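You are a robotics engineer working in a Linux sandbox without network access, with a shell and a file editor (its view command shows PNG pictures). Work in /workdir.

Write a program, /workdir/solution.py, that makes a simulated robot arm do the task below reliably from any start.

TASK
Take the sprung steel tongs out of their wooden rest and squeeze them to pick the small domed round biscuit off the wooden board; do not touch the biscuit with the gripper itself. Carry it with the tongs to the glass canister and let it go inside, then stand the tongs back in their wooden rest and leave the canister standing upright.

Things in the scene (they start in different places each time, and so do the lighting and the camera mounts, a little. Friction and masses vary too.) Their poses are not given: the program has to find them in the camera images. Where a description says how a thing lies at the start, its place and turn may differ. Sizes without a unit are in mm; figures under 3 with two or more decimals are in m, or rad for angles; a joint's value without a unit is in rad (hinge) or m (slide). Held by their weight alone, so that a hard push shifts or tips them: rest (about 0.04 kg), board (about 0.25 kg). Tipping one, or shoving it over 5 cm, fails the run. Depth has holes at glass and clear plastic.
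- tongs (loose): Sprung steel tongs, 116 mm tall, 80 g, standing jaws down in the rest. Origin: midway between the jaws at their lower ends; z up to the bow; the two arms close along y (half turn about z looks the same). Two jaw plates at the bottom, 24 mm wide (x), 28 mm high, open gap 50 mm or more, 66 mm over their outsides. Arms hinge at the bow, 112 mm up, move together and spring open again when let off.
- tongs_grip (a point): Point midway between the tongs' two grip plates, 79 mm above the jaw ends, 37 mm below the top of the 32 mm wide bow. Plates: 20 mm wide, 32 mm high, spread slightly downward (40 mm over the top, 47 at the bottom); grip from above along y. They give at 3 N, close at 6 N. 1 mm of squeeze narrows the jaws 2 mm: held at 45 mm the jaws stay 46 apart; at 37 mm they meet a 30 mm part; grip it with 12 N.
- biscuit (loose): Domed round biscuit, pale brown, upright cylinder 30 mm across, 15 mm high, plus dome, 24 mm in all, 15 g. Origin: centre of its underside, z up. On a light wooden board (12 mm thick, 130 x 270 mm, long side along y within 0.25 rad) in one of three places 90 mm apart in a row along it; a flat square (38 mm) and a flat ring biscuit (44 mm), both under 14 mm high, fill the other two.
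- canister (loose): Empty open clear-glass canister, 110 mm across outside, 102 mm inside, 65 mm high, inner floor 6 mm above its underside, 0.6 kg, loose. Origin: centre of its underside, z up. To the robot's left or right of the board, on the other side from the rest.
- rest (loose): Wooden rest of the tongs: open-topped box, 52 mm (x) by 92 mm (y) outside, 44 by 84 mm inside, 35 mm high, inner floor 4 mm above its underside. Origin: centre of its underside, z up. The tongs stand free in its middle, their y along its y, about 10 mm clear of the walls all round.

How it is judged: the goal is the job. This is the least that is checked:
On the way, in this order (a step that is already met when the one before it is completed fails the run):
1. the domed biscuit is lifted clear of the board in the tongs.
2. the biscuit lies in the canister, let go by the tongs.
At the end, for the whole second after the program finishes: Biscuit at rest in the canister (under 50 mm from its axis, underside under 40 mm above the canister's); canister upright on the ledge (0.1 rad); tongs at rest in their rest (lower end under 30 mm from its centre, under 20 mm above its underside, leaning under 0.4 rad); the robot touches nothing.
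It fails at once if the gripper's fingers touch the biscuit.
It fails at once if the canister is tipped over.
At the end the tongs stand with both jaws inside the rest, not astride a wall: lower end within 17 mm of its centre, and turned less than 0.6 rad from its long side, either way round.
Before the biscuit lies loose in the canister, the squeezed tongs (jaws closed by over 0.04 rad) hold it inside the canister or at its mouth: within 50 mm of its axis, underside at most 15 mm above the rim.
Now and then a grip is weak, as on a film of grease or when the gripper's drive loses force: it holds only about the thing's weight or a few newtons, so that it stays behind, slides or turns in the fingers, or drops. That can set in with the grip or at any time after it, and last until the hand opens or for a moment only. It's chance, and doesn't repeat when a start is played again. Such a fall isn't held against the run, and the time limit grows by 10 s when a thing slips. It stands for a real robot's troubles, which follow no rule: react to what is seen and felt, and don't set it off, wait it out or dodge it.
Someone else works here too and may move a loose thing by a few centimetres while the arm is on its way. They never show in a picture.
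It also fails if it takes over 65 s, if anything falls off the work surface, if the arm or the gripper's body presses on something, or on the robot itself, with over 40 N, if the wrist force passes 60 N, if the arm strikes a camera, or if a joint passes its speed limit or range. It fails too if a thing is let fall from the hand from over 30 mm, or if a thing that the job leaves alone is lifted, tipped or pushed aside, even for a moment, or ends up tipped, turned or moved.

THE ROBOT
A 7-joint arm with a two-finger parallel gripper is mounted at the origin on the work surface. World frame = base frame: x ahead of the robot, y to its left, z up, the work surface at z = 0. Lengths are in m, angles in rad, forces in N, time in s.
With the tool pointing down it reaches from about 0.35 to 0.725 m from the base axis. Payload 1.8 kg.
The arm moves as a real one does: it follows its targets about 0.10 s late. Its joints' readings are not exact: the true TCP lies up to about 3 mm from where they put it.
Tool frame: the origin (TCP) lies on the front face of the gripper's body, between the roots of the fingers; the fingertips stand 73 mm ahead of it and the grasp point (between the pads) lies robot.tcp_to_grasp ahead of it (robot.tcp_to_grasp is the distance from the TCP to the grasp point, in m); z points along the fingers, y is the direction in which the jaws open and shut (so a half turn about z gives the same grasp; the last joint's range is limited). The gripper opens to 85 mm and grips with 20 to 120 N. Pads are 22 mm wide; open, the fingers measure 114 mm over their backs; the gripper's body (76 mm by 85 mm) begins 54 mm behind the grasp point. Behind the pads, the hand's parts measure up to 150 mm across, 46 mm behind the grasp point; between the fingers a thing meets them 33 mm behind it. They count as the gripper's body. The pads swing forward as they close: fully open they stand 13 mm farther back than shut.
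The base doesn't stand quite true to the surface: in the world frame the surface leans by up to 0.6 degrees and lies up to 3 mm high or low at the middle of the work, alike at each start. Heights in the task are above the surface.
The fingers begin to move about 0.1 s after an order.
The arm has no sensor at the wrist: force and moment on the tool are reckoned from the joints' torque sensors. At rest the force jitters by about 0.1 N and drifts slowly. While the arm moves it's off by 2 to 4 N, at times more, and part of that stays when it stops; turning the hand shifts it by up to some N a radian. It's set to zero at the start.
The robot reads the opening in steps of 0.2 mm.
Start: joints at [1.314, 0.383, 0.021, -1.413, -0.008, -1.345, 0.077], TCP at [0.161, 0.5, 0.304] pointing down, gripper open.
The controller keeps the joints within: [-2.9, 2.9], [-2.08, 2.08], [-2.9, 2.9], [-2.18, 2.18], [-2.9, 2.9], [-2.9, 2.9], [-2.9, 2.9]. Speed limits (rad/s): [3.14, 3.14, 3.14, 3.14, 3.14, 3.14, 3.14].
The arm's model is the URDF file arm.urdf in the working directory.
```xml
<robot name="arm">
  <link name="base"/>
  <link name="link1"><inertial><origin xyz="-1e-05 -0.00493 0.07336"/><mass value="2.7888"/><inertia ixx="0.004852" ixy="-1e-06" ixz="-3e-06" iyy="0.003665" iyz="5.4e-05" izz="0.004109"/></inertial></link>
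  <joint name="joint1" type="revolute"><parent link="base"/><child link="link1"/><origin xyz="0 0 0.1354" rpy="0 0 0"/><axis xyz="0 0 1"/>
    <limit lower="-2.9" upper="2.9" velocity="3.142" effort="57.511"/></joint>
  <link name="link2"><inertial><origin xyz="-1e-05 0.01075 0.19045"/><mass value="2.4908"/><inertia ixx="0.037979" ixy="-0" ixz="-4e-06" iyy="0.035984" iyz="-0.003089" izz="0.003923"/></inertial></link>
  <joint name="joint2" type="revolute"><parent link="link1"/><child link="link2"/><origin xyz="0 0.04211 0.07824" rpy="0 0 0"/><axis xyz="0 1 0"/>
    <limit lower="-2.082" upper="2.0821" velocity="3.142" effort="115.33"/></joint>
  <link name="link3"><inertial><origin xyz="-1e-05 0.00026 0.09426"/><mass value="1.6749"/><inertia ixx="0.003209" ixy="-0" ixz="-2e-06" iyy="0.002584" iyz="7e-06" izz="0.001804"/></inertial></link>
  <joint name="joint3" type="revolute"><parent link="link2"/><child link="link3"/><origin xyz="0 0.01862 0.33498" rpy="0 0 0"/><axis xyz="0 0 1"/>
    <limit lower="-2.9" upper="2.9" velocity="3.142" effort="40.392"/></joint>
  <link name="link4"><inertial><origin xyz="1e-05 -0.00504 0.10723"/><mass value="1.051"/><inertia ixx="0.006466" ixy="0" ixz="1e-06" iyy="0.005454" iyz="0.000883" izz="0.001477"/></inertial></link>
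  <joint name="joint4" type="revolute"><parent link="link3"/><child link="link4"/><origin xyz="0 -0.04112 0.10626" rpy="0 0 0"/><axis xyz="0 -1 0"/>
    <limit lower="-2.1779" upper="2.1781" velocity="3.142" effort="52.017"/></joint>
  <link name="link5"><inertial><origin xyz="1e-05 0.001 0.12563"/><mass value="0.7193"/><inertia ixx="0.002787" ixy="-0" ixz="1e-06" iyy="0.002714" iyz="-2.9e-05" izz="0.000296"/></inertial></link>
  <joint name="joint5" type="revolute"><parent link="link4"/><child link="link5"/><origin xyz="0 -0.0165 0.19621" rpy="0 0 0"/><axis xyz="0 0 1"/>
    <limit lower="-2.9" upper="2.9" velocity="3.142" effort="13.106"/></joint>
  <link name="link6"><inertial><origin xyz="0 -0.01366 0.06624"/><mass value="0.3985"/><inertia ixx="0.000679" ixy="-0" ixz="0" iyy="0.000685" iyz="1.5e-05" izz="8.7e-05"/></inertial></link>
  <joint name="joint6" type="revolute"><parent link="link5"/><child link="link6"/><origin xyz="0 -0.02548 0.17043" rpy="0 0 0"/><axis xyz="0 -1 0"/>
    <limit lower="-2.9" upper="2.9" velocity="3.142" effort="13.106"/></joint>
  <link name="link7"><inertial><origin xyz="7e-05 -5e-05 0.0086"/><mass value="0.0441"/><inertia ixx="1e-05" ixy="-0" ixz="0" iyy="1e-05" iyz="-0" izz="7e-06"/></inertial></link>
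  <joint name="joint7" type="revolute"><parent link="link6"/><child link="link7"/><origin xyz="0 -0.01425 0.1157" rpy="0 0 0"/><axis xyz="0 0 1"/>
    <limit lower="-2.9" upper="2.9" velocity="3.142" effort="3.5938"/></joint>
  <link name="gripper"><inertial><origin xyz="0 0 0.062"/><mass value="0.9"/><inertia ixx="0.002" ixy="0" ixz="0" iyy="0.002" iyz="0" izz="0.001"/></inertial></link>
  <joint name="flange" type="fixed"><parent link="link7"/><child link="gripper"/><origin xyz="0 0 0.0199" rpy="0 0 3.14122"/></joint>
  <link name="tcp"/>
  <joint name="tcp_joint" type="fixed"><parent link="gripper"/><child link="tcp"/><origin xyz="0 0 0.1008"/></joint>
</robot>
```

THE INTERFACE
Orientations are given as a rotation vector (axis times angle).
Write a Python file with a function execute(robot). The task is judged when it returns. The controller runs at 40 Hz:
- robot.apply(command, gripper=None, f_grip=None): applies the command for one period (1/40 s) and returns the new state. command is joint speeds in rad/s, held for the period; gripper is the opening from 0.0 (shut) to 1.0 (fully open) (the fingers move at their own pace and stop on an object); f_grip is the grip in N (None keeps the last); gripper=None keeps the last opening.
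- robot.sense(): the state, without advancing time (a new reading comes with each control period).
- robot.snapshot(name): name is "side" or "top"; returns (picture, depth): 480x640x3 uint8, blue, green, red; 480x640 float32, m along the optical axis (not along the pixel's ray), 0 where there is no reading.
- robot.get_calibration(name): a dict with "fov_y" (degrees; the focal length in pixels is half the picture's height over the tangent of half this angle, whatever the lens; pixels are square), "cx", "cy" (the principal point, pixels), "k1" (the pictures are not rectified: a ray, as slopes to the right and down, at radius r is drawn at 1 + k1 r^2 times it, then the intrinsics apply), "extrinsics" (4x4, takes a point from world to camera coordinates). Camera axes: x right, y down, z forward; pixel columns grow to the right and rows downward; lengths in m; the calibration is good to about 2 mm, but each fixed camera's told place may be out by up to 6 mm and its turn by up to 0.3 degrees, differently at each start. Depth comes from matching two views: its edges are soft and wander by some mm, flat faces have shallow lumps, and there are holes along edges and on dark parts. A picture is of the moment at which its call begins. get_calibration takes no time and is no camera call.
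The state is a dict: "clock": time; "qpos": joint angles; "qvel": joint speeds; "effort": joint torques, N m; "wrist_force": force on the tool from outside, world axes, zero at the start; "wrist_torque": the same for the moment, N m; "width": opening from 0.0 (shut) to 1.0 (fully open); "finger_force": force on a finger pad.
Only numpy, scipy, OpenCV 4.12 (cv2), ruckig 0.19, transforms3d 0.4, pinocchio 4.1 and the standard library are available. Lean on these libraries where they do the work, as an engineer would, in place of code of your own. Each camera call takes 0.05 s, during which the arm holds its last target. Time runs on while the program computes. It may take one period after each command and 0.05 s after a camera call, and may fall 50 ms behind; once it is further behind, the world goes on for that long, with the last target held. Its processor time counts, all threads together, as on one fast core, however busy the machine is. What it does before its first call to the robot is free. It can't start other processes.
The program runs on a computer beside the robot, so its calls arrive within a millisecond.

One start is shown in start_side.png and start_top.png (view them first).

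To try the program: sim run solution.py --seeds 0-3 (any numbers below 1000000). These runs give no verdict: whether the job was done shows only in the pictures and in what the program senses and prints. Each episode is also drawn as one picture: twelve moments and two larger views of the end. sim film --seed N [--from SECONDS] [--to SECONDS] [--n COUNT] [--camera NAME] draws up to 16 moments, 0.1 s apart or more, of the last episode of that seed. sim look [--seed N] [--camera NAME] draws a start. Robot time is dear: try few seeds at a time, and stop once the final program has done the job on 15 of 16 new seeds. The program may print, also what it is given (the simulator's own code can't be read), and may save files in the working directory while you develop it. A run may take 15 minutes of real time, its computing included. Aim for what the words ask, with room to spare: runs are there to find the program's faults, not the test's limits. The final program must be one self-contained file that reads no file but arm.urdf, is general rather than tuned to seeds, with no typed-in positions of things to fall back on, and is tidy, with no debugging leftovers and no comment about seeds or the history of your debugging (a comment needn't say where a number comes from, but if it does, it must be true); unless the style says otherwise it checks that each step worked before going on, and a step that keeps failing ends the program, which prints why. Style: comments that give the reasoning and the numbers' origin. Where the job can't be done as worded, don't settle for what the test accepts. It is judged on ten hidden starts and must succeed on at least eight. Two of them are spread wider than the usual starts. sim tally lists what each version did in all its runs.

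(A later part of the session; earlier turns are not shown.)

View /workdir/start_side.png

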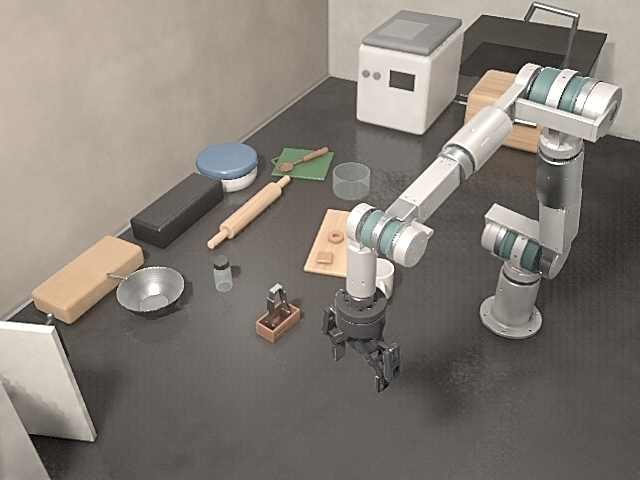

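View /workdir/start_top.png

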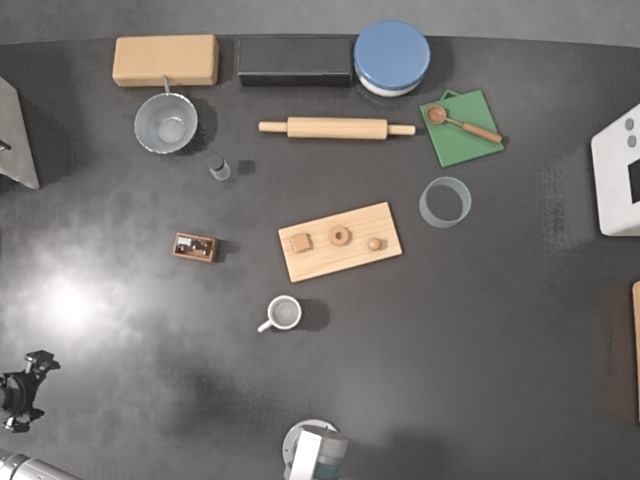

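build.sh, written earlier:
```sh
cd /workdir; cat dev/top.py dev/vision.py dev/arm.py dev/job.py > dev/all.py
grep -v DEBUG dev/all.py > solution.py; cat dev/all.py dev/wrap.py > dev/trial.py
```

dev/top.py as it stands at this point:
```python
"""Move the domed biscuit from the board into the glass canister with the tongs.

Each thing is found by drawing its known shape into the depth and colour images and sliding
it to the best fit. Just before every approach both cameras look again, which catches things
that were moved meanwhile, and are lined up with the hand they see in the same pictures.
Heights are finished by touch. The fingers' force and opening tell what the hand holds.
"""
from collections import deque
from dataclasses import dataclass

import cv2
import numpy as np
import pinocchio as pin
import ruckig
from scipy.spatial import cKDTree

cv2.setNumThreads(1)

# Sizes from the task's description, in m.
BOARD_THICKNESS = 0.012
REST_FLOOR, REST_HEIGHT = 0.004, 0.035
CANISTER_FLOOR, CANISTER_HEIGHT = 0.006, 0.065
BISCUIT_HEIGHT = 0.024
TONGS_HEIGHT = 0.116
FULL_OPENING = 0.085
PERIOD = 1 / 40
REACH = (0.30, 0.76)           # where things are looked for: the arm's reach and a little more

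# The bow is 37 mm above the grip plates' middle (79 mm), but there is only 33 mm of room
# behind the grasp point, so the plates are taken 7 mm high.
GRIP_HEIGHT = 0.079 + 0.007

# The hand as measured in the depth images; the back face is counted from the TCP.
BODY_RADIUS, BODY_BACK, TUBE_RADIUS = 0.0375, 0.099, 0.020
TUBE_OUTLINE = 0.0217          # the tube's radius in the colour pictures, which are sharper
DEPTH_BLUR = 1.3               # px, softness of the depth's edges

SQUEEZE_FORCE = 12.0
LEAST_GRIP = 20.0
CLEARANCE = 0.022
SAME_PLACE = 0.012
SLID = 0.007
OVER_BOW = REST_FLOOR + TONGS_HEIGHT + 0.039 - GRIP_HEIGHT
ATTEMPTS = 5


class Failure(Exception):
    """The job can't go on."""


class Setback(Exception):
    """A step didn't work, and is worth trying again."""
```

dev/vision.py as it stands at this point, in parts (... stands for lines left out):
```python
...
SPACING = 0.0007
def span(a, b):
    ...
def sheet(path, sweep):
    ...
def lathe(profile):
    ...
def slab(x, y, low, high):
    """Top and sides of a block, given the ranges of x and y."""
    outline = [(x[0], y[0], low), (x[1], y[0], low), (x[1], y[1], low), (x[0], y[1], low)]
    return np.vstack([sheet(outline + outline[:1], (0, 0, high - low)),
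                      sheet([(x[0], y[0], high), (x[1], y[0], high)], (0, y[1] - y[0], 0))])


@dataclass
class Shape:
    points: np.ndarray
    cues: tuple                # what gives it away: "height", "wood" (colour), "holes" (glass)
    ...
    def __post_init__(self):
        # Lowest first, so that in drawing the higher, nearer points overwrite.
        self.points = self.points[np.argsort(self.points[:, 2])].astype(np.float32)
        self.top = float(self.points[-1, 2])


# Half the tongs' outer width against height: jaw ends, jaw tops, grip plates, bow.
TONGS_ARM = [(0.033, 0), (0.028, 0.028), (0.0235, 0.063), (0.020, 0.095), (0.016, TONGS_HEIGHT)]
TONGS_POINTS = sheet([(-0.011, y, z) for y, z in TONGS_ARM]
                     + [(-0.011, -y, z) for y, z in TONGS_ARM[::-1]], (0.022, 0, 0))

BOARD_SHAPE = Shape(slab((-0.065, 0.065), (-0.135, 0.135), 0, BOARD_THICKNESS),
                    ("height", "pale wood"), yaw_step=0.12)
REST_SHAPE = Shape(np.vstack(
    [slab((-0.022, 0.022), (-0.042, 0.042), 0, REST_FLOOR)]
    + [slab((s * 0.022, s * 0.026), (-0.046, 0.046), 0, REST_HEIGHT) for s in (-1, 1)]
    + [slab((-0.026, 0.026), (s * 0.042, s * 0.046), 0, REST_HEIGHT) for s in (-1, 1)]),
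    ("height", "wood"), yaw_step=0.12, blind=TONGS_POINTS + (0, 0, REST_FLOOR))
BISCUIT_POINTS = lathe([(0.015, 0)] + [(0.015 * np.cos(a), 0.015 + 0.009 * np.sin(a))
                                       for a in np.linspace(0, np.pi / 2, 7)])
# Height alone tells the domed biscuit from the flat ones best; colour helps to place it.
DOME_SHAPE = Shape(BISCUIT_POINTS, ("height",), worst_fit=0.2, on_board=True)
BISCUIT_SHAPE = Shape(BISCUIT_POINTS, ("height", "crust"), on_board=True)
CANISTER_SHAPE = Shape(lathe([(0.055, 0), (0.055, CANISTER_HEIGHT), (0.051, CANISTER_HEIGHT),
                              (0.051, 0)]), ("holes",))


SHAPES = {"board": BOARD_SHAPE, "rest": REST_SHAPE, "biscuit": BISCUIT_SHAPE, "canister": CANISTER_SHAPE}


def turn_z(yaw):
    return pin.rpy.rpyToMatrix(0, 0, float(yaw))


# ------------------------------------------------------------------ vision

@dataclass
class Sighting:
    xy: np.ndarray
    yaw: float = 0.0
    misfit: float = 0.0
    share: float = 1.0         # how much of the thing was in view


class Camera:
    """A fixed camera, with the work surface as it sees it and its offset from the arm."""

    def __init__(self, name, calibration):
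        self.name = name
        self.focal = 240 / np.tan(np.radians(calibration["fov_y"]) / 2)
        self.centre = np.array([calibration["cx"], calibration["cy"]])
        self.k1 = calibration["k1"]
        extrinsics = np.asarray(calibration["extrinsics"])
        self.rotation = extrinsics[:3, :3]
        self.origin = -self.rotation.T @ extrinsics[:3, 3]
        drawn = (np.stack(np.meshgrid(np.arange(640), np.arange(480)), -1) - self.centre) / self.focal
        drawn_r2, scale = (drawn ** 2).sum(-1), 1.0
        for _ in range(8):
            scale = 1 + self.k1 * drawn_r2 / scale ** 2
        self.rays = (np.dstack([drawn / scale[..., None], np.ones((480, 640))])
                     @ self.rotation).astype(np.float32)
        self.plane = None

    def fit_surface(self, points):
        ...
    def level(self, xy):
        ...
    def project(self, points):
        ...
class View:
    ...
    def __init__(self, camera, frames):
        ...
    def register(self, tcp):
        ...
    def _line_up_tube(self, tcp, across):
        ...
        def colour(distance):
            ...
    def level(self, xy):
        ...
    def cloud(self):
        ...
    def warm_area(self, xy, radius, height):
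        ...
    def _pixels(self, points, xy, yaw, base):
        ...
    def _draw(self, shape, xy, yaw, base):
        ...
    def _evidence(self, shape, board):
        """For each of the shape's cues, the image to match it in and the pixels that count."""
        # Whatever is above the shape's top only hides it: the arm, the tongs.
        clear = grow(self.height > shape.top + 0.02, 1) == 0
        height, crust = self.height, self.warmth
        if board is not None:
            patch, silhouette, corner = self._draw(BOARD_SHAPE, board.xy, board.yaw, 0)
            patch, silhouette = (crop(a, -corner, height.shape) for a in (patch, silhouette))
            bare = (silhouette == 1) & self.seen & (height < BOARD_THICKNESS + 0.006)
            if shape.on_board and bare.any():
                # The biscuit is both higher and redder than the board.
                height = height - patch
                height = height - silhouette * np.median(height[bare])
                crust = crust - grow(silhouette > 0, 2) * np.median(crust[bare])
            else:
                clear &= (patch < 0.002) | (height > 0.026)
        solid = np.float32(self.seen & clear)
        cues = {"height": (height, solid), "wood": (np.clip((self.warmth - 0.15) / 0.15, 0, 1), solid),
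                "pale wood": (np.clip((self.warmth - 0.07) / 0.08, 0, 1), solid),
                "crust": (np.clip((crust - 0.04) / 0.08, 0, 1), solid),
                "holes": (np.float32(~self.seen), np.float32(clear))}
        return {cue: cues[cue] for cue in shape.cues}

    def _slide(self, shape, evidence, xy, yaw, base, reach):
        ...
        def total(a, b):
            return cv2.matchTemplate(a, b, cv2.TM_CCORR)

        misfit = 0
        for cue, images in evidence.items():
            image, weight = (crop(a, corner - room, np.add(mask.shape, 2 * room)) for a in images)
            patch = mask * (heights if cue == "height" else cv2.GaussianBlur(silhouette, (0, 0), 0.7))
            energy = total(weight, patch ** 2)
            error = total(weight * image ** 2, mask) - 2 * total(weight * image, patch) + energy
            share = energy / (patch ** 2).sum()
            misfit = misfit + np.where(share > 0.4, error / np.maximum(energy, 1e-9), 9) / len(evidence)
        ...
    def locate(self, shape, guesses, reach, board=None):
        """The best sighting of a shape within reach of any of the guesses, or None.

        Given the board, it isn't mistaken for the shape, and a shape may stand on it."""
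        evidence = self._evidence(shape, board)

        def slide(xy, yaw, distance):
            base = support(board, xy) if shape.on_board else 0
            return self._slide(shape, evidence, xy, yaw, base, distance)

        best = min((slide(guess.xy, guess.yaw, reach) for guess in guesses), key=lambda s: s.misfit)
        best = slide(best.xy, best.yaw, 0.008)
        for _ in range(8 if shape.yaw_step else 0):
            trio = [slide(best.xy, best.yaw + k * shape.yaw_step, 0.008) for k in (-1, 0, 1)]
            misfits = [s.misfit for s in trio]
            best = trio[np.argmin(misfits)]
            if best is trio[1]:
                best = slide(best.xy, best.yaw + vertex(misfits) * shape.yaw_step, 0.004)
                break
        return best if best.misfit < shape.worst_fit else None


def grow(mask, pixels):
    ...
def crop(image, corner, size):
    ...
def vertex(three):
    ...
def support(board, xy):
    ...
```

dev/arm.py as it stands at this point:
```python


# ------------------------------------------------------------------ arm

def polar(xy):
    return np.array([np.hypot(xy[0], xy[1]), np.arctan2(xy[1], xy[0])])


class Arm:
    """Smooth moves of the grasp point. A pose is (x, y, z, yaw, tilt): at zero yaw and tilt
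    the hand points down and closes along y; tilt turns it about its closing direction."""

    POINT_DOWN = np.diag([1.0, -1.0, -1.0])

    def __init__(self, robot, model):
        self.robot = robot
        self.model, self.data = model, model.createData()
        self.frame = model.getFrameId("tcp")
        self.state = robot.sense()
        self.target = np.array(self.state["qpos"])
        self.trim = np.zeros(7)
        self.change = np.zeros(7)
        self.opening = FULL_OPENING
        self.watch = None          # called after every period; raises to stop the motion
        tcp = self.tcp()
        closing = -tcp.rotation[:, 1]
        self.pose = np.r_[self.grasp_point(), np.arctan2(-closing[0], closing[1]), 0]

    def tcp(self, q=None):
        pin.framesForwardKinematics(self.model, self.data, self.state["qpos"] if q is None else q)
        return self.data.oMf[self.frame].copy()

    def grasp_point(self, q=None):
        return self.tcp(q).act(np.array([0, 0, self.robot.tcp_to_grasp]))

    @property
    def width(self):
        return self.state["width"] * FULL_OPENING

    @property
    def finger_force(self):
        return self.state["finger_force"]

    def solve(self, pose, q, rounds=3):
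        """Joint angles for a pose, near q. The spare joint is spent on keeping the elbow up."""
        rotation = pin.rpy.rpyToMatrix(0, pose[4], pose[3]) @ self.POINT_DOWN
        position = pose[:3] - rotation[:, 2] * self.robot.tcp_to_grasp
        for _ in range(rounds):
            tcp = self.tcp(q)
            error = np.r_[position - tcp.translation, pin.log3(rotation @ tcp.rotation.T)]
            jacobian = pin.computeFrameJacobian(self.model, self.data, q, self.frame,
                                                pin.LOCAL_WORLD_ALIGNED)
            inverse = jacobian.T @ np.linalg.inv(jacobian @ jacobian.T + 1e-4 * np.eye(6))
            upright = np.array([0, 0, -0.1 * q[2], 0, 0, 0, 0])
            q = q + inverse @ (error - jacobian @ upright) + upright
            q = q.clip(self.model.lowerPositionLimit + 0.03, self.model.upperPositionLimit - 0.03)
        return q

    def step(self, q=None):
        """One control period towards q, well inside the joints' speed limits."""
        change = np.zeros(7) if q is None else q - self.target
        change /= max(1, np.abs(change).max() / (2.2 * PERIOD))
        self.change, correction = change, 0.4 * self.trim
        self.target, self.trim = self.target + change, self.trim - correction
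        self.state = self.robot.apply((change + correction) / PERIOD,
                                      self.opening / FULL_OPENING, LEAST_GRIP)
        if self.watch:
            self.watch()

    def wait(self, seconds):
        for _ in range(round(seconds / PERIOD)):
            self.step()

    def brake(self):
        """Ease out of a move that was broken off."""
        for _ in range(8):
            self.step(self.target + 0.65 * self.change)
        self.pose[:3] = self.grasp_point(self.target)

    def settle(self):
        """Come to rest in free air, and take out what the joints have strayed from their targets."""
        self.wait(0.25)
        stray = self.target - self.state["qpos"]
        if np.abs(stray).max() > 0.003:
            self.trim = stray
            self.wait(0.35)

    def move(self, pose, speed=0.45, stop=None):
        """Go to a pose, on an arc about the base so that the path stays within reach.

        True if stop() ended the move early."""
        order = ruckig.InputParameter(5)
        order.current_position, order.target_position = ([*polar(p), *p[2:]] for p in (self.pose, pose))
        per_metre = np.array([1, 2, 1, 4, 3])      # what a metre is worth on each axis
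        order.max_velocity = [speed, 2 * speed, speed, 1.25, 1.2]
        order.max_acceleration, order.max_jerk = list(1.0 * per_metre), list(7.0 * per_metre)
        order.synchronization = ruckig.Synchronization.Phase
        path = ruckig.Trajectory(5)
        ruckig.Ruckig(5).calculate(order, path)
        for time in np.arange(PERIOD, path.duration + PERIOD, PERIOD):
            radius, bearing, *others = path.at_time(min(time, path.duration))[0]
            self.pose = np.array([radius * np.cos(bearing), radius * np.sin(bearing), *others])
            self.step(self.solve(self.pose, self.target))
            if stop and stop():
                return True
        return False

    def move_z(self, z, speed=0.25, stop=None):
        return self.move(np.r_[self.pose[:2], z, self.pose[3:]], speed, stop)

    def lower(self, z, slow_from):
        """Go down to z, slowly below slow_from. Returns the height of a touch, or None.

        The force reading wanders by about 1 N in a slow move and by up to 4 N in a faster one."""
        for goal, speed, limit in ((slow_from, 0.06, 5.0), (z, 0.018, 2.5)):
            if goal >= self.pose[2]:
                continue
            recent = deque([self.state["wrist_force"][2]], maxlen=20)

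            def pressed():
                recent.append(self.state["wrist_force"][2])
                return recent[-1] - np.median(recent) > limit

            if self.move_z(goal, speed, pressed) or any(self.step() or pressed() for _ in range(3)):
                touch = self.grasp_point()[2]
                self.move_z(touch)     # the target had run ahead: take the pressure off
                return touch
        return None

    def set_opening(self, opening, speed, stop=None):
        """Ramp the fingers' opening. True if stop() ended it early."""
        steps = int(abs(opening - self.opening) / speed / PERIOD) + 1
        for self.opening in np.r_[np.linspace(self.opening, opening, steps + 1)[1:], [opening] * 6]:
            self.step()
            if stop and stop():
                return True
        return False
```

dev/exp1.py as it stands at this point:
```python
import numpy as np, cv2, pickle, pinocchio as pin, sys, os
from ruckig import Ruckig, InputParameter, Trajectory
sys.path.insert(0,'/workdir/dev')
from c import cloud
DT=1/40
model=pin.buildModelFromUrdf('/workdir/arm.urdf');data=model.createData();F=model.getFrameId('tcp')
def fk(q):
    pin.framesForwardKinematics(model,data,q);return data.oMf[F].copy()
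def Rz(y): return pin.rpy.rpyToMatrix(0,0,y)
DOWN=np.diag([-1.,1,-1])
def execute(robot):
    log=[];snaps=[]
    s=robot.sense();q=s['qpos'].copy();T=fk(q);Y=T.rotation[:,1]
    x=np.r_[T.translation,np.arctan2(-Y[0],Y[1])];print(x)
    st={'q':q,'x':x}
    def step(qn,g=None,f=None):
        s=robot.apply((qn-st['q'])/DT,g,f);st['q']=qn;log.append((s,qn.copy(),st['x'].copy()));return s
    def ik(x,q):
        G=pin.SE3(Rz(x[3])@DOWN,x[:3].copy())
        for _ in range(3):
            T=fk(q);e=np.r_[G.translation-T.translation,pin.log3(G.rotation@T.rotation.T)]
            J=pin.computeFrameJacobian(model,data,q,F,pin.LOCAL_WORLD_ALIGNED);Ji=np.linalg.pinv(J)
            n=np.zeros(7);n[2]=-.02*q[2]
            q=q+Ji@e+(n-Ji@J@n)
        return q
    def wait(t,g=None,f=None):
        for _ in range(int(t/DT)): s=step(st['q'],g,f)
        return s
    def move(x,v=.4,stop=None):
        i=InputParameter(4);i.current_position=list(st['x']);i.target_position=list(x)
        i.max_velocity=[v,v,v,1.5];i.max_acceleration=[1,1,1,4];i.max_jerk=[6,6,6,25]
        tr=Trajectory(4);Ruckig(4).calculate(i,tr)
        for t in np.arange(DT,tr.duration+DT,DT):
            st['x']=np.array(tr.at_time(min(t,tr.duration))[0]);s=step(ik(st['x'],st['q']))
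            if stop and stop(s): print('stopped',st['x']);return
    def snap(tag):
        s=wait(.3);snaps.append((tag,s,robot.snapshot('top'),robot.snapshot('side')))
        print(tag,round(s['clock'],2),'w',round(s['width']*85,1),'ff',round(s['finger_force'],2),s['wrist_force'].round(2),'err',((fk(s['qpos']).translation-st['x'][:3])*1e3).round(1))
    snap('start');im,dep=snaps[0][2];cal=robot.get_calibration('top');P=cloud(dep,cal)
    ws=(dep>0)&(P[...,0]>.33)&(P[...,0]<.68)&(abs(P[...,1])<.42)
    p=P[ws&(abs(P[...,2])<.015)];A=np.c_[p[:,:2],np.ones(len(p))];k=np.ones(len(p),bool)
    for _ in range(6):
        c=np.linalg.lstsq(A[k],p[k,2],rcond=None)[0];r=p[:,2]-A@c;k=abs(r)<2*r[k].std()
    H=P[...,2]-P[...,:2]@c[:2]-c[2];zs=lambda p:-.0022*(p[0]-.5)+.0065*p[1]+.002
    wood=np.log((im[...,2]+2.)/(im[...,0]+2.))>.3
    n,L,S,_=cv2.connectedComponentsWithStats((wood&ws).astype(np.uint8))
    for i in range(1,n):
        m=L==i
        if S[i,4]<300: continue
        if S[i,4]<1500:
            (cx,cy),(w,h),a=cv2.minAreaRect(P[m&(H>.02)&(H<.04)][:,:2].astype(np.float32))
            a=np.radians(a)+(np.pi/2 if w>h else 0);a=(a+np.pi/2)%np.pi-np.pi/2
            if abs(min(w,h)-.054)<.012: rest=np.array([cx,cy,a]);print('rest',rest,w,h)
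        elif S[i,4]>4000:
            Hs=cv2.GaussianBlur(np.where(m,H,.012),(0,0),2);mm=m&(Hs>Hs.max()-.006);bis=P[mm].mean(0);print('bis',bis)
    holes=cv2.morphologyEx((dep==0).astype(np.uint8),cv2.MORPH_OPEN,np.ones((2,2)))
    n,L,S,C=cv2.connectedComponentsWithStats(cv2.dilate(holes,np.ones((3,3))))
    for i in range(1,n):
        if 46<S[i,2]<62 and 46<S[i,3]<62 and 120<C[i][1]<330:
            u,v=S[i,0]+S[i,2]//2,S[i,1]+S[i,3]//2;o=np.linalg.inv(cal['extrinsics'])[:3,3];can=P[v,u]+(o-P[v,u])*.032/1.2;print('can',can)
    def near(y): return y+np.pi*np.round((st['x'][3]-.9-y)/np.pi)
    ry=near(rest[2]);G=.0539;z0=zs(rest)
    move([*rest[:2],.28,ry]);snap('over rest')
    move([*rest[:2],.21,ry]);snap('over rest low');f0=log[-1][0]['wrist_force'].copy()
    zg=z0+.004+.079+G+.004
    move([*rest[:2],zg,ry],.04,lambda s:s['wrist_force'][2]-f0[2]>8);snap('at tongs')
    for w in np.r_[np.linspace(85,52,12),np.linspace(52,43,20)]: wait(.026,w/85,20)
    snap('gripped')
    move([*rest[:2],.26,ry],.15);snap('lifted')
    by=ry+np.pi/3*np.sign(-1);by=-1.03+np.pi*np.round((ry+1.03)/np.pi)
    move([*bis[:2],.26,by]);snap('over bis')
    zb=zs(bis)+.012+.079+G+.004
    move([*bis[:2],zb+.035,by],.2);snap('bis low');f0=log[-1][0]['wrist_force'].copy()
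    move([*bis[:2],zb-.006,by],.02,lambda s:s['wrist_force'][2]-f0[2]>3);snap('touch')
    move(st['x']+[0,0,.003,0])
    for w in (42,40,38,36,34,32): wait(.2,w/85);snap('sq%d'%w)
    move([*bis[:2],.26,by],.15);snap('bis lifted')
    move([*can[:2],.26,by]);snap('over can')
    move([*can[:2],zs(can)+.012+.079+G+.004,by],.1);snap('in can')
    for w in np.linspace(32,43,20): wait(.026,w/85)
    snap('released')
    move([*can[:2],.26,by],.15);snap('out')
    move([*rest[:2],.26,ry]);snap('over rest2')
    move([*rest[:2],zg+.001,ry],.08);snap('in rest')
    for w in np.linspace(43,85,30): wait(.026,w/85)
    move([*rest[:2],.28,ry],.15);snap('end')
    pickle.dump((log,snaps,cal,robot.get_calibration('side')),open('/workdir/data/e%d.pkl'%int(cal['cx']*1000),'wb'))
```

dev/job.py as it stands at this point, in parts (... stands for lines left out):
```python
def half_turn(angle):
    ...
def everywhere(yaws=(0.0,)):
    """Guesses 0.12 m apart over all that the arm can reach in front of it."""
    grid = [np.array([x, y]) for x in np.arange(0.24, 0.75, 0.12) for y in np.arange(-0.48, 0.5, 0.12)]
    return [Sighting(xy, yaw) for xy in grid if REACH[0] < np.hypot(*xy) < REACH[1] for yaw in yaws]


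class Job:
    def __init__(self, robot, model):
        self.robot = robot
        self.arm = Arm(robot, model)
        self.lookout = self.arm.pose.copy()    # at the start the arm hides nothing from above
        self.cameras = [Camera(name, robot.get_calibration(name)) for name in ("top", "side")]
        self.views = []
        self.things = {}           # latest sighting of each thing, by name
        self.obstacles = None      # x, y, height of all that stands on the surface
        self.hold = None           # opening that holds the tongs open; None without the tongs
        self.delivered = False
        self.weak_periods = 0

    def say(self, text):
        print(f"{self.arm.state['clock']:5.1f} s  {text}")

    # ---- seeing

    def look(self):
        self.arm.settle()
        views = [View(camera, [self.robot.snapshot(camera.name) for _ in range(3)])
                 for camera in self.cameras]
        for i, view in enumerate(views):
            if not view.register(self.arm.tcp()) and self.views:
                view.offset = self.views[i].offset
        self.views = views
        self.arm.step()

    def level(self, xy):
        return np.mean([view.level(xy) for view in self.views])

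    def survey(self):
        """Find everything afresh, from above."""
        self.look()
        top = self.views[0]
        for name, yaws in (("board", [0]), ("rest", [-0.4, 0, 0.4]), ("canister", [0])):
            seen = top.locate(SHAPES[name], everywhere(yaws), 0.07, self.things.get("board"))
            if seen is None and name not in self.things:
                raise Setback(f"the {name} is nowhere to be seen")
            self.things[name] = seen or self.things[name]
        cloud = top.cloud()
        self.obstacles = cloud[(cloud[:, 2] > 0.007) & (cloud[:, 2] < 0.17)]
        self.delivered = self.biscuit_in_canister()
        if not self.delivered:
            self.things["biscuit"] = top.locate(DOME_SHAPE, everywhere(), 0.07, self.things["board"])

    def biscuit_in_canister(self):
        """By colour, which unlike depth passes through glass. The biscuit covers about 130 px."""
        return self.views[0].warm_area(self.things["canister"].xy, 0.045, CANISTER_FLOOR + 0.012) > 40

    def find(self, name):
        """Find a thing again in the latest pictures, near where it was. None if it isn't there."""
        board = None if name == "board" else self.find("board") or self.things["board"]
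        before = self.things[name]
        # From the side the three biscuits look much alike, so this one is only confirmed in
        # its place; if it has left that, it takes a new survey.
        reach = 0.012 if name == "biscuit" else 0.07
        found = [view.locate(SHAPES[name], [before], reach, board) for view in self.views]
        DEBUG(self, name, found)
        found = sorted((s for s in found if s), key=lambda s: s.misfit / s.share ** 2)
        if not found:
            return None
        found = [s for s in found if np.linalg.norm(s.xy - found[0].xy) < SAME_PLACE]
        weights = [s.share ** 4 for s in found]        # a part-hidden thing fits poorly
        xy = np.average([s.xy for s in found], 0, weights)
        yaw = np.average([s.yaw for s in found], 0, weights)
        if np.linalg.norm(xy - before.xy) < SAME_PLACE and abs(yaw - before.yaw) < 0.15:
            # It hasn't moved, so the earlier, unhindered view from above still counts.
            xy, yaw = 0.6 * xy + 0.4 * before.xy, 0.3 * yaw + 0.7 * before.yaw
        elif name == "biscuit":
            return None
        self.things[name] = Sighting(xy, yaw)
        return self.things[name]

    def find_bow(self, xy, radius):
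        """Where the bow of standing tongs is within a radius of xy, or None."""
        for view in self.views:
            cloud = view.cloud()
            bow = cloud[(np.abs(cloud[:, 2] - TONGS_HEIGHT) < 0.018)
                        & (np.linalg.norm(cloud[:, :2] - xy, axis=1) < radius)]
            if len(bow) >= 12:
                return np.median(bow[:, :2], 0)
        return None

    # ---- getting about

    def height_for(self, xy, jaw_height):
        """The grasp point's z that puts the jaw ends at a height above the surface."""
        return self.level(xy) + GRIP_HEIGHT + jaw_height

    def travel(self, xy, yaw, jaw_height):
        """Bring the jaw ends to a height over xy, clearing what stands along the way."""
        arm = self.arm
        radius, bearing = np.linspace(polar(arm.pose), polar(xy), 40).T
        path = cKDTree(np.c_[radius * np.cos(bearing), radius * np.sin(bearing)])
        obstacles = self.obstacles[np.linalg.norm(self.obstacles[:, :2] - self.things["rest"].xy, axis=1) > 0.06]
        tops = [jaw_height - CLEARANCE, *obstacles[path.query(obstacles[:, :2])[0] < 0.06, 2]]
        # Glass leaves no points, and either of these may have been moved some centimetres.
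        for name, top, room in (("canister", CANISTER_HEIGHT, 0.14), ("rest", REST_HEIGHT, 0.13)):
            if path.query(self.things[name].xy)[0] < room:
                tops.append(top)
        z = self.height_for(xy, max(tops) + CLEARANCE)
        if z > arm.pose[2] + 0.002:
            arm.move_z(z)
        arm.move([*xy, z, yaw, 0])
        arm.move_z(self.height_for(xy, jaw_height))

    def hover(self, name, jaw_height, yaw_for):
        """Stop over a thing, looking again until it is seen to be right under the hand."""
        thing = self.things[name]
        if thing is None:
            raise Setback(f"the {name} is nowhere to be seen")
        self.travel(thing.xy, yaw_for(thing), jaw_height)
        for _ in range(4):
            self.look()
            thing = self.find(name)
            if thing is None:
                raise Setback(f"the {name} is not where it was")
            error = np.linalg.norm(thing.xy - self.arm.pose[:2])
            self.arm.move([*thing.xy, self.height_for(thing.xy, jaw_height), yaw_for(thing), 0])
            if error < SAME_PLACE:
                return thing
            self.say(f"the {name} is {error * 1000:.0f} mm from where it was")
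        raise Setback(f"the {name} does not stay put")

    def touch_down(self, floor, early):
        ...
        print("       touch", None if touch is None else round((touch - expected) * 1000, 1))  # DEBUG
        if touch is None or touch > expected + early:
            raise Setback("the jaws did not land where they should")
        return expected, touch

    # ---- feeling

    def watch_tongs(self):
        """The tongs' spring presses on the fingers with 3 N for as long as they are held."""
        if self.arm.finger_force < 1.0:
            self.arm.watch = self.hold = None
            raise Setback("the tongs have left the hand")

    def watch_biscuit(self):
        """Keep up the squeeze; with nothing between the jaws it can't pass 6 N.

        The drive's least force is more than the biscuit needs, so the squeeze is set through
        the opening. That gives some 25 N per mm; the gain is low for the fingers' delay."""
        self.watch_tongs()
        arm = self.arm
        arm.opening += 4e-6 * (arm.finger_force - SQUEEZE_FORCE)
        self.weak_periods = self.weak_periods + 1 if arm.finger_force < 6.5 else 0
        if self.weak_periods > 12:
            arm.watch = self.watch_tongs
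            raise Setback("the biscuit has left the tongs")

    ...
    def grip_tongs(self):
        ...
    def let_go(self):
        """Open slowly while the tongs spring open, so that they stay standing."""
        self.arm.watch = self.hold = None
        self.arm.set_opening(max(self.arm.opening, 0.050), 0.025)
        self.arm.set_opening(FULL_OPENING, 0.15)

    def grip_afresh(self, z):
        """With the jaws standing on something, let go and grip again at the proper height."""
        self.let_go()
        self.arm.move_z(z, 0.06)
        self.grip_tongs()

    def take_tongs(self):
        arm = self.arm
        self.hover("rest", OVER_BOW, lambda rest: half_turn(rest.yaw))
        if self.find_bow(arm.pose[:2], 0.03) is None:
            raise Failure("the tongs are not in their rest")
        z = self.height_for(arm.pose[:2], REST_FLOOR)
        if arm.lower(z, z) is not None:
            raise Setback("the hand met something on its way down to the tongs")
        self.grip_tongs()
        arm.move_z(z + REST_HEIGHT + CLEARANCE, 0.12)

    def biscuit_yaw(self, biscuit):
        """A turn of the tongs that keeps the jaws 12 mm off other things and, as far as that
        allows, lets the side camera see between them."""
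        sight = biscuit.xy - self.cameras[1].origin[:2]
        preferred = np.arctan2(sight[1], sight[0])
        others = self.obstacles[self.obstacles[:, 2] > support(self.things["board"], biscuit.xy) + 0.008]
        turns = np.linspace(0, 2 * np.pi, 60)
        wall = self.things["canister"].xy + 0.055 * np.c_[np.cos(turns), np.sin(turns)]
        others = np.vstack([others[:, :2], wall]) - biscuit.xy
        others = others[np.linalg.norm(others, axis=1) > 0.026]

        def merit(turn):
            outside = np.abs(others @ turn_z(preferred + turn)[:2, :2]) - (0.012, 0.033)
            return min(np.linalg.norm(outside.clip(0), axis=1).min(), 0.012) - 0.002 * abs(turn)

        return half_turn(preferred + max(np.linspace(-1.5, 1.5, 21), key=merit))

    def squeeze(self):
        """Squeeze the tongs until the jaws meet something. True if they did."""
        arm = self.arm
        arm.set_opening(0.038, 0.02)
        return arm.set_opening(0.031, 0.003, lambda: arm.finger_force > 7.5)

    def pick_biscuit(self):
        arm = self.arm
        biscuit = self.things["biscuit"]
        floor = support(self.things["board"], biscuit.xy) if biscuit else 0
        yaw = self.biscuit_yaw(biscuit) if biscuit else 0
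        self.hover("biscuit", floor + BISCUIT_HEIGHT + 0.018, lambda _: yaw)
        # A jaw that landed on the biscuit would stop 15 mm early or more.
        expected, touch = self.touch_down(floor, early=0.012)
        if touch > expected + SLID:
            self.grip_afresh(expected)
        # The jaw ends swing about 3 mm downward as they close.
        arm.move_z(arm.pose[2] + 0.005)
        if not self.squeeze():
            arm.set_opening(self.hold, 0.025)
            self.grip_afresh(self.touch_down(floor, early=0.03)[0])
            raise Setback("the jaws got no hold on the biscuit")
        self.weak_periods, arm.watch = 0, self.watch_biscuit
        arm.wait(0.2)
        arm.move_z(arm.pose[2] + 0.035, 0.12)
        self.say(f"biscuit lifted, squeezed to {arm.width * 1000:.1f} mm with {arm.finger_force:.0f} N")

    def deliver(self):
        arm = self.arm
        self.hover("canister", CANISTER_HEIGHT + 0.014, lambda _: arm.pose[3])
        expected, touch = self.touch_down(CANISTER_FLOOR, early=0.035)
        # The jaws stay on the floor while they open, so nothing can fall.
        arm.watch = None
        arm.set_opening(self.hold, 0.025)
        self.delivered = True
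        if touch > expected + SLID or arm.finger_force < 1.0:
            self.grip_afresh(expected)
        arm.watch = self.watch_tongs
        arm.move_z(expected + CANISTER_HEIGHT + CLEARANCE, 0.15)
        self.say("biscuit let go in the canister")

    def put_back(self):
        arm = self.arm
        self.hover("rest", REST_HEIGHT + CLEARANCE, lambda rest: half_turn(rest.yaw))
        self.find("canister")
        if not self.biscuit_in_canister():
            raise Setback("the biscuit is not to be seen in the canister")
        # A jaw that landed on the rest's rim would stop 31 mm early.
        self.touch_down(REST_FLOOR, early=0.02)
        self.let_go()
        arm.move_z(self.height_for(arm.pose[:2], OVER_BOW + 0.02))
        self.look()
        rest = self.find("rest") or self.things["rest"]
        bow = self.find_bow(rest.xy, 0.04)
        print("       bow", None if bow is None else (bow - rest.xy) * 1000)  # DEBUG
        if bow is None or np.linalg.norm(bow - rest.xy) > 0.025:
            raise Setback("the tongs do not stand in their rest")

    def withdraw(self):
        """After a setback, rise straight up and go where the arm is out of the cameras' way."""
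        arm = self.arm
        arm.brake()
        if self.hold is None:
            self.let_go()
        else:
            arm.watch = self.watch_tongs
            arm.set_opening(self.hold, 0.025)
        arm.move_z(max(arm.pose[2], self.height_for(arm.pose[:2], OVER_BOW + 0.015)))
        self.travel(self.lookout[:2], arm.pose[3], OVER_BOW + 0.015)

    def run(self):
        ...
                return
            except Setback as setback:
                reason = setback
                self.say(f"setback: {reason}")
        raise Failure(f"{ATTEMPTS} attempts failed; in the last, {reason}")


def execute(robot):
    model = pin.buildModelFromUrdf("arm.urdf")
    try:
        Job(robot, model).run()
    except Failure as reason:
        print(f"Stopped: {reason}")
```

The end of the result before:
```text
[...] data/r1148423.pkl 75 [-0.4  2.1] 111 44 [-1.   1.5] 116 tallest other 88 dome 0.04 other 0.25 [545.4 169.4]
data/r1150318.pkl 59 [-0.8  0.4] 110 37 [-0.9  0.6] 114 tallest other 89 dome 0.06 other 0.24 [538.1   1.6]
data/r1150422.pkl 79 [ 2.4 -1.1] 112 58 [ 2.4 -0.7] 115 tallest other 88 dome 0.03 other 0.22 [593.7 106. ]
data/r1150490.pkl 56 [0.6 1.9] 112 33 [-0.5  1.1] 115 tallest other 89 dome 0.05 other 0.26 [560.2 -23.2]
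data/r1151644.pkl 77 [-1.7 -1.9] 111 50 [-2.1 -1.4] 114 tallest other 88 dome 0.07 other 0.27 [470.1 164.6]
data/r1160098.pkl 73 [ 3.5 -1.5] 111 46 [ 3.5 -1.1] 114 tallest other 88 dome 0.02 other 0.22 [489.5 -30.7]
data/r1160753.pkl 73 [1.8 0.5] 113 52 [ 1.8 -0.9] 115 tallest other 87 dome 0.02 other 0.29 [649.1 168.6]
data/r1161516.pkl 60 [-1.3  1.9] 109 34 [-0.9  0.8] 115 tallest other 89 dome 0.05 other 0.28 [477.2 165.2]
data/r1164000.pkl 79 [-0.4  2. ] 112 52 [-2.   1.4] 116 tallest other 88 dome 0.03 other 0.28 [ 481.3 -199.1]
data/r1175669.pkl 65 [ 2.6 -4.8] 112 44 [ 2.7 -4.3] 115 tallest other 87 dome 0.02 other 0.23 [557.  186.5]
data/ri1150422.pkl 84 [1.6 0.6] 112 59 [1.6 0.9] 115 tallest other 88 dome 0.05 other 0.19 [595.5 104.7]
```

```bash
cd /workdir; python - <<'E'
def sub(s,a,b):
    assert a in s,a
    return s.replace(a,b)
def between(s,a,b,new):
    i=s.index(a);j=s.index(b,i);return s[:i]+new+s[j:]
s=open('dev/top.py').read()
s=between(s,'# Sizes from','class Failure','''# From the task's description; lengths in m, forces in N, times in s.
BOARD_THICKNESS = 0.012
REST_FLOOR, REST_HEIGHT = 0.004, 0.035
CANISTER_FLOOR, CANISTER_HEIGHT = 0.006, 0.065
BISCUIT_HEIGHT = 0.024
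TONGS_HEIGHT = 0.116
FULL_OPENING = 0.085
SQUEEZE_FORCE = 12.0           # what the tongs ask for with a part in their jaws
LEAST_GRIP = 20.0              # the lowest force the gripper's drive can be set to
PERIOD = 1 / 40
TIME_LIMIT = 65.0
REACH = (0.30, 0.76)           # where things are looked for: the arm's reach and a little more

# The bow is 37 mm above the grip plates' middle (79 mm), but there is only 33 mm of room
# behind the grasp point, so the plates are taken 7 mm high.
GRIP_HEIGHT = 0.079 + 0.007
# Heights of the hand are given as those of the jaw ends, with or without the tongs. At this
# one the fingertips, 19 mm below the grasp point, are 20 mm above the bow of standing tongs.
OVER_BOW = TONGS_HEIGHT + 0.019 + 0.020 - GRIP_HEIGHT
# The grip plates spread downward by 7 mm. Squeezed by 12 mm, from 47, they stand parallel and
# lie flat on the pads, which holds far better than the edges that the open tongs offer.
CARRY_OPENING = 0.035
CLEARANCE = 0.022              # of the jaw ends over whatever they pass
SAME_PLACE = 0.012             # two sightings of an unmoved thing agree to 10 mm, mostly to 4
SLID = 0.007                   # landings come within 4 mm of the expected height; more is a slide
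ATTEMPTS = 5                   # more would not fit in the time

# The hand as measured in the cameras' images; the back face is counted from the TCP.
BODY_RADIUS, BODY_BACK, TUBE_RADIUS = 0.0375, 0.099, 0.020
TUBE_OUTLINE = 0.0217          # the tube's radius in the colour pictures, which are sharper
DEPTH_BLUR = 1.3               # px, softness of the depth's edges


''')
open('dev/top.py','w').write(s)

s=open('dev/vision.py').read()
s=sub(s,"crust = crust - grow(silhouette > 0, 2) * np.median(crust[bare])","crust = crust - np.median(crust[bare])")
s=sub(s,'''# Height alone tells the domed biscuit from the flat ones best; colour helps to place it.''','''# Height alone tells the domed biscuit from the flat ones best (from above, a misfit under 0.08
# against 0.19 or more); colour helps to place it.''')
s=sub(s,"worst_fit=0.2,","worst_fit=0.15,")
s=sub(s,'''# what gives it away: "height", "wood" (colour), "holes" (glass)''','''# the images it is matched in, see View._evidence''')
s=sub(s,'''        cues = {"height": (height, solid), "wood"''','''        # Each colour ramp spans about half way from the background's warmth to the thing's.
        cues = {"height": (height, solid),
                "wood"''')
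s=sub(s,'''SHAPES = {"board": BOARD_SHAPE, "rest": REST_SHAPE, "biscuit": BISCUIT_SHAPE, "canister": CANISTER_SHAPE}''','''SHAPES = {"board": BOARD_SHAPE, "rest": REST_SHAPE,
          "biscuit": BISCUIT_SHAPE, "canister": CANISTER_SHAPE}''')
s=s.replace("\n\nSHAPES =","SHAPES =")
s=sub(s,'''        drawn = (np.stack''','''        # Undo the lens's distortion by fixed-point iteration, to get each pixel's ray.
        drawn = (np.stack''')
s=sub(s,'''and its offset from the arm."""''','''."""''').replace("sees it .","sees it.")
s=sub(s,"        # Whatever is above the shape's","        # Whatever is well above the shape's")
s=sub(s,"        best = slide(best.xy, best.yaw, 0.008)\n","        # Draw it again where it was found, for the right perspective, then turn it downhill.\n        best = slide(best.xy, best.yaw, 0.008)\n")
s=sub(s,"            misfit = misfit + np.where","            # A place where less than 40 % of the shape would be in view proves nothing.\n            misfit = misfit + np.where")
open('dev/vision.py','w').write(s)

s=open('dev/arm.py').read()
s=between(s,'    """Smooth moves','    POINT_DOWN','''    """Smooth moves of the grasp point, with the hand pointing down.

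    A pose is (x, y, z, yaw); at zero yaw the fingers close along y."""

''')
s=sub(s,"closing[1]), 0]","closing[1])]")
s=sub(s,"pin.rpy.rpyToMatrix(0, pose[4], pose[3])","turn_z(pose[3])")
s=sub(s,"def solve(self, pose, q, rounds=3)","def solve(self, pose, q)").replace("range(rounds)","range(3)")
s=between(s,"        order = ruckig.Input","        order.synchronization",'''        # Axes: radius, bearing, z, yaw. The last joint takes both turns at once, 2.15 rad/s at most.
        order = ruckig.InputParameter(4)
        order.current_position, order.target_position = ([*polar(p), *p[2:]] for p in (self.pose, pose))
        order.max_velocity = [speed, 2 * speed, speed, 1.25]
        order.max_acceleration, order.max_jerk = [1, 2, 1, 4], [7, 14, 7, 28]
''')
s=s.replace("Trajectory(5)","Trajectory(4)").replace("Ruckig(5)","Ruckig(4)")
s=sub(s,'''        """Ramp the fingers' opening. True if stop() ended it early."""''','''        """Ramp the fingers' opening and wait out their delay. True if stop() ended it early."""''')
s=sub(s,'''        for self.opening in np.r_[np.linspace(self.opening, opening, steps + 1)[1:], [opening] * 6]:
''','''        for value in np.r_[np.linspace(self.opening, opening, steps + 1)[1:], [opening] * 6]:
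            self.opening = value
''')
s=between(s,"            if self.move_z(goal","                touch =",'''            if self.move_z(goal, speed, pressed) or self.wait(0.075, pressed):
''')
s=between(s,"    def wait(","    def brake",'''    def wait(self, seconds, stop=None):
        """Hold still. True if stop() ended the wait early."""
        for _ in range(round(seconds / PERIOD)):
            self.step()
            if stop and stop():
                return True
        return False

''')
s=sub(s,"        self.trim = np.zeros(7)\n        self.change = np.zeros(7)\n","        self.trim = np.zeros(7)    # correction still to be fed to the joints\n        self.change = np.zeros(7)  # the target's last step\n")
open('dev/arm.py','w').write(s)

s=open('dev/job.py').read()
s=sub(s,"yaw, 0])","yaw])");s=sub(s,"yaw_for(thing), 0])","yaw_for(thing)])")
s=sub(s,"        self.delivered = False\n","""        self.let_go_at = None      # the hand's pose when it last parted from the tongs
        self.loaded = False        # the biscuit is in the tongs
        self.delivered = False     # the biscuit is in the canister
""")
s=between(s,"        cloud = top.cloud()\n        self.obst","    def biscuit_in",'''        cloud = top.cloud()
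        cloud = cloud[np.linalg.norm(cloud[:, :2] - self.arm.pose[:2], axis=1) > 0.1]
        self.obstacles = cloud[(cloud[:, 2] > 0.007) & (cloud[:, 2] < 0.17)]
        self.delivered = self.biscuit_in_canister()
        if not (self.delivered or self.loaded):
            seen = top.locate(DOME_SHAPE, everywhere(), 0.07, self.things["board"])
            if seen is None and "biscuit" not in self.things:
                raise Setback("the biscuit is nowhere to be seen")
            # Tongs that stand over it hide it from above; then it is still where it was.
            self.things["biscuit"] = seen or self.things["biscuit"]

''')
s=between(s,"    def find_bow","    # ---- getting",'''    def find_tongs(self):
        """The standing tongs and the height of what they stand on, from the survey.

        The bow is the highest thing about, and shows as some 70 points from above."""
        rest, canister = self.things["rest"], self.things["canister"]
        near = rest.xy if self.let_go_at is None else self.let_go_at[:2]
        high = self.obstacles[self.obstacles[:, 2] > TONGS_HEIGHT - 0.018]
        bow = high[np.linalg.norm(high[:, :2] - near, axis=1) < 0.1]
        if len(bow) < 20:
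            raise Failure("the tongs have fallen over, and can't be taken by their grip plates")
        xy = np.median(bow[:, :2], 0)
        in_rest = np.abs((xy - rest.xy) @ turn_z(rest.yaw)[:2, :2])
        print("       bow", len(bow), (in_rest * 1000).round(1), np.median(bow[:, 2]).round(3))  # DEBUG
        if self.let_go_at is None:
            return rest, REST_FLOOR
        tongs = Sighting(xy, self.let_go_at[3])
        # The jaws have 10 mm of play in the rest, and the bow is seen to within 5 mm.
        if np.all(in_rest < 0.015) and np.median(bow[:, 2]) < TONGS_HEIGHT + 0.012:
            return tongs, REST_FLOOR
        if np.all(in_rest < (0.036, 0.07)):
            raise Failure("the tongs lean on the wall of their rest, and can't be gripped upright")
        if np.linalg.norm(xy - canister.xy) < 0.05:
            return tongs, CANISTER_FLOOR
        return tongs, support(self.things["board"], xy)

''')
s=sub(s,'''        obstacles = self.obstacles[np.linalg.norm(self.obstacles[:, :2] - self.things["rest"].xy, axis=1) > 0.06]
        tops = [jaw_height - CLEARANCE, *obstacles[path.query(obstacles[:, :2])[0] < 0.06, 2]]
''','''        in_the_way = path.query(self.obstacles[:, :2])[0] < 0.06
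        # The fingertips of an empty hand are 67 mm higher than the jaw ends would be.
        spare = 0.06 if self.hold is None else 0
        tops = [jaw_height - CLEARANCE, *(self.obstacles[in_the_way, 2] - spare)]
''')
s=sub(s,'''        if thing is None:
            raise Setback(f"the {name} is nowhere to be seen")
        self.travel''','''        self.travel''')
s=sub(s,'''            self.arm.watch = self.hold = None
            raise''','''            self.part_from_tongs()
            raise''')
s=sub(s,"    def watch_tongs(","""    def part_from_tongs(self):
        self.arm.watch, self.hold, self.loaded = None, None, False
        self.let_go_at = np.r_[self.arm.grasp_point(), self.arm.pose[3]]

    def watch_tongs(""")
s=sub(s,"            arm.watch = self.watch_tongs\n            raise","            arm.watch, self.loaded = self.watch_tongs, False\n            raise")
s=sub(s,"        self.arm.watch = self.hold = None\n        self.arm.set_opening(max","        if self.hold is not None:\n            self.part_from_tongs()\n        self.arm.set_opening(max")
s=between(s,"    def take_tongs","    def biscuit_yaw",'''    def take_tongs(self, tongs, floor):
        arm = self.arm
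        if self.let_go_at is None:
            # Untouched, they stand in the middle of the rest, which is the easier to see.
            tongs = self.hover("rest", floor + OVER_BOW, lambda rest: half_turn(rest.yaw))
        else:
            self.travel(tongs.xy, tongs.yaw, floor + OVER_BOW)
            arm.settle()
        z = self.height_for(tongs.xy, floor)
        if arm.lower(z, z) is not None:
            raise Setback("the hand met something on its way down to the tongs")
        self.grip_tongs()
        local = np.abs((self.obstacles[:, :2] - tongs.xy) @ turn_z(tongs.yaw)[:2, :2])
        self.obstacles = self.obstacles[np.any(local > (0.028, 0.048), axis=1)]
        # Squeezing swings the jaws down and in: first lift them off the floor or, if they may
        # stand astride the biscuit, above that.
        arm.move_z(z + (0.008 if floor == REST_FLOOR else BISCUIT_HEIGHT + 0.012), 0.12)
        arm.set_opening(CARRY_OPENING, 0.03)

''')
s=between(s,"    def squeeze","    def withdraw",'''    def pick_biscuit(self):
        arm = self.arm
        floor = support(self.things["board"], self.things["biscuit"].xy)
        yaw = self.biscuit_yaw(self.things["biscuit"])
        self.hover("biscuit", floor + BISCUIT_HEIGHT + 0.018, lambda _: yaw)
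        arm.set_opening(self.hold, 0.03)
        # A jaw that landed on the biscuit would stop 15 mm early or more.
        expected, touch = self.touch_down(floor, early=0.012)
        if touch > expected + SLID:
            self.grip_afresh(expected)
        # The jaw ends swing about 3 mm downward as they close.
        arm.move_z(arm.pose[2] + 0.005)
        # The jaws meet the biscuit at 37 mm, or at 34 mm if it lies on its side. The spring
        # alone gives 6 N at most, so more than that is the biscuit.
        arm.set_opening(0.038, 0.02)
        if not arm.set_opening(0.031, 0.003, lambda: arm.finger_force > 7.5):
            arm.set_opening(self.hold, 0.025)
            self.grip_afresh(self.touch_down(floor, early=0.012)[0])
            raise Setback("the jaws got no hold on the biscuit")
        self.loaded, self.weak_periods, arm.watch = True, 0, self.watch_biscuit
        arm.wait(0.2)
        arm.move_z(arm.pose[2] + 0.035, 0.12)
        self.say(f"biscuit lifted, squeezed to {arm.width * 1000:.1f} mm with {arm.finger_force:.0f} N")

    def deliver(self):
        arm = self.arm
        self.hover("canister", CANISTER_HEIGHT + 0.014, lambda _: arm.pose[3])
        # The plates can slide 27 mm and still be held; on the rim the jaws would stop 59 mm early.
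        expected, touch = self.touch_down(CANISTER_FLOOR, early=0.035)
        # The jaws stay on the floor while they open, so nothing can fall.
        arm.watch, self.loaded = None, False
        arm.set_opening(self.hold, 0.025)
        if touch > expected + SLID or arm.finger_force < 1.0:
            self.grip_afresh(expected)
        arm.watch = self.watch_tongs
        arm.move_z(expected + BISCUIT_HEIGHT + 0.016, 0.12)
        arm.set_opening(CARRY_OPENING, 0.03)
        self.say("biscuit let go in the canister")

    def put_back(self):
        self.hover("rest", REST_HEIGHT + CLEARANCE, lambda rest: half_turn(rest.yaw))
        self.find("canister")
        if not self.biscuit_in_canister():
            raise Setback("the biscuit is not to be seen in the canister")
        # A jaw that landed on the rest's rim would stop 31 mm early.
        self.touch_down(REST_FLOOR, early=0.024)
        self.let_go()
        self.say("tongs stood in their rest")

''')
s=between(s,"    def withdraw","def execute",'''    def rise(self):
        """Stop, and go straight up until the hand is clear of tongs standing under it."""
        arm = self.arm
        arm.brake()
        if self.hold is None and arm.opening < FULL_OPENING:
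            self.let_go()
        arm.move_z(max(arm.pose[2], self.height_for(arm.pose[:2], BOARD_THICKNESS + OVER_BOW)))
        if self.hold is not None and not self.loaded:
            arm.set_opening(CARRY_OPENING, 0.03)

    def attempt(self):
        """See how things stand and do what is left to do. True if nothing was left."""
        if self.obstacles is not None:
            self.rise()
            self.travel(self.lookout[:2], 0, BOARD_THICKNESS + OVER_BOW)
        self.survey()
        if self.hold is None:
            tongs, floor = self.find_tongs()
            if self.delivered and floor == REST_FLOOR:
                return True
            self.take_tongs(tongs, floor)
        if not self.delivered:
            if not self.loaded:
                self.pick_biscuit()
            self.deliver()
        self.put_back()
        return False

    def run(self):
        # One round more than attempts: the last one only looks at the result.
        for _ in range(ATTEMPTS + 1):
            try:
                if self.attempt():
                    self.say("done: the biscuit is in the canister and the tongs stand in their rest")
                    return
                reason = "the result did not look right"
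                # Going to the lookout and surveying takes up to 7 s.
                if self.arm.state["clock"] > TIME_LIMIT - 9:
                    self.rise()
                    self.say("done, but with no time left for a last look at the tongs")
                    return
            except Setback as setback:
                reason = setback
                self.say(f"setback: {reason}")
        raise Failure(f"it keeps failing; the last time, {reason}")


''')
open('dev/job.py','w').write(s)
E
sh dev/build.sh; cp dev/trial.py dev/inject.py
echo "PLAN={'1150422':(2.5,.6,50),'1161516':(2.5,4.2,50),'1151644':(9,1.7,42),'1150490':(9,6.4,50)}" >> dev/inject.py
sim run dev/inject.py --seeds 4,11,17,8 | sed 's/(forces smoothed.*limit)//' | grep -v "rest \[\|canister \["
```

```text
seed 4: ran (46.08 s, 3.96 s of it while the program computed)
  peaks : {'wrist_N': 5.44, 'joint_speed': 0.3}
  printed:
           bow 84 [2.5 1. ] 0.112
      7.8 s  tongs gripped at 45.9 mm
      8.5 s  setback: the tongs have left the hand
           bow 78 [0.3 0.6] 0.113
     18.4 s  tongs gripped at 45.9 mm
           biscuit [None, '[531.5 -65.9] y0.00 m0.14 s1.00'] lvl [3.1, 3.8]
           touch -3.0
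     27.2 s  biscuit lifted, squeezed to 36.1 mm with 14 N
           touch -0.1
     33.7 s  biscuit let go in the canister
           touch 0.4
     40.4 s  tongs stood in their rest
           bow 82 [2.2 1.7] 0.111
     43.7 s  done: the biscuit is in the canister and the tongs stand in their rest
    log 1150422
seed 11: ran (49.72 s, 4.04 s of it while the program computed)
  peaks : {'wrist_N': 6.98, 'joint_speed': 0.3}
  printed:
           bow 63 [0.9 1.1] 0.11
      7.8 s  tongs gripped at 45.2 mm
           biscuit [None, '[531.9  14.4] y0.00 m0.23 s1.00'] lvl [4.1, 2.5]
     12.2 s  setback: the tongs have left the hand
           bow 85 [215.8 313. ] 0.114
     22.9 s  tongs gripped at 45.5 mm
           biscuit [None, '[528.9  12.9] y0.00 m0.19 s1.00'] lvl [3.4, 3.7]
           touch -1.4
     30.2 s  biscuit lifted, squeezed to 36.1 mm with 14 N
           touch 1.0
     37.2 s  biscuit let go in the canister
           touch 0.3
     44.6 s  tongs stood in their rest
           bow 51 [0.8 2.7] 0.111
     47.4 s  done: the biscuit is in the canister and the tongs stand in their rest
    log 1161516
seed 17: ran (35.58 s, 2.93 s of it while the program computed)
  peaks : {'wrist_N': 6.76, 'joint_speed': 0.42}
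  printed:
           bow 71 [1.2 2.1] 0.111
      7.6 s  tongs gripped at 45.5 mm
           biscuit [None, '[424.7  11. ] y0.00 m0.09 s1.00'] lvl [3.5, 3.5]
           touch -1.8
     16.1 s  biscuit lifted, squeezed to 36.2 mm with 14 N
           touch 2.1
     23.0 s  biscuit let go in the canister
           touch 0.4
     30.0 s  tongs stood in their rest
           bow 73 [2.1 2.4] 0.112
     33.2 s  done: the biscuit is in the canister and the tongs stand in their rest
    log 1151644
seed 8: ran (55.83 s, 4.47 s of it while the program computed)
  peaks : {'wrist_N': 4.49, 'joint_speed': 0.42}; upsets: ['canister was moved 16 mm at 35.5 s']
  printed:
           bow 56 [0.6 1.9] 0.112
      7.4 s  tongs gripped at 45.5 mm
           biscuit [None, '[591.7  64.1] y0.00 m0.14 s1.00'] lvl [1.8, 2.2]
           touch -0.1
     14.9 s  setback: the tongs have left the hand
           bow 90 [ 69.4 301. ] 0.116
     26.0 s  tongs gripped at 45.5 mm
           biscuit ['[590.1  63.3] y0.00 m0.17 s0.50', '[589.5  61.3] y0.00 m0.14 s0.99'] lvl [0.5, 1.6]
           touch 1.9
     34.0 s  biscuit lifted, squeezed to 36.1 mm with 14 N
     37.8 s  the canister is 16 mm from where it was
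           touch 1.9
     42.8 s  biscuit let go in the canister
           touch 2.7
     50.3 s  tongs stood in their rest
           bow 59 [1. 3.] 0.111
     53.4 s  done: the biscuit is in the canister and the tongs stand in their rest
    log 1150490
seed 4 drawn, picture: /workdir/pics/film_43_4.png
seed 8 drawn, picture: /workdir/pics/film_43_8.png
seed 11 drawn, picture: /workdir/pics/film_43_11.png
seed 17 drawn, picture: /workdir/pics/film_43_17.png
4 run
```

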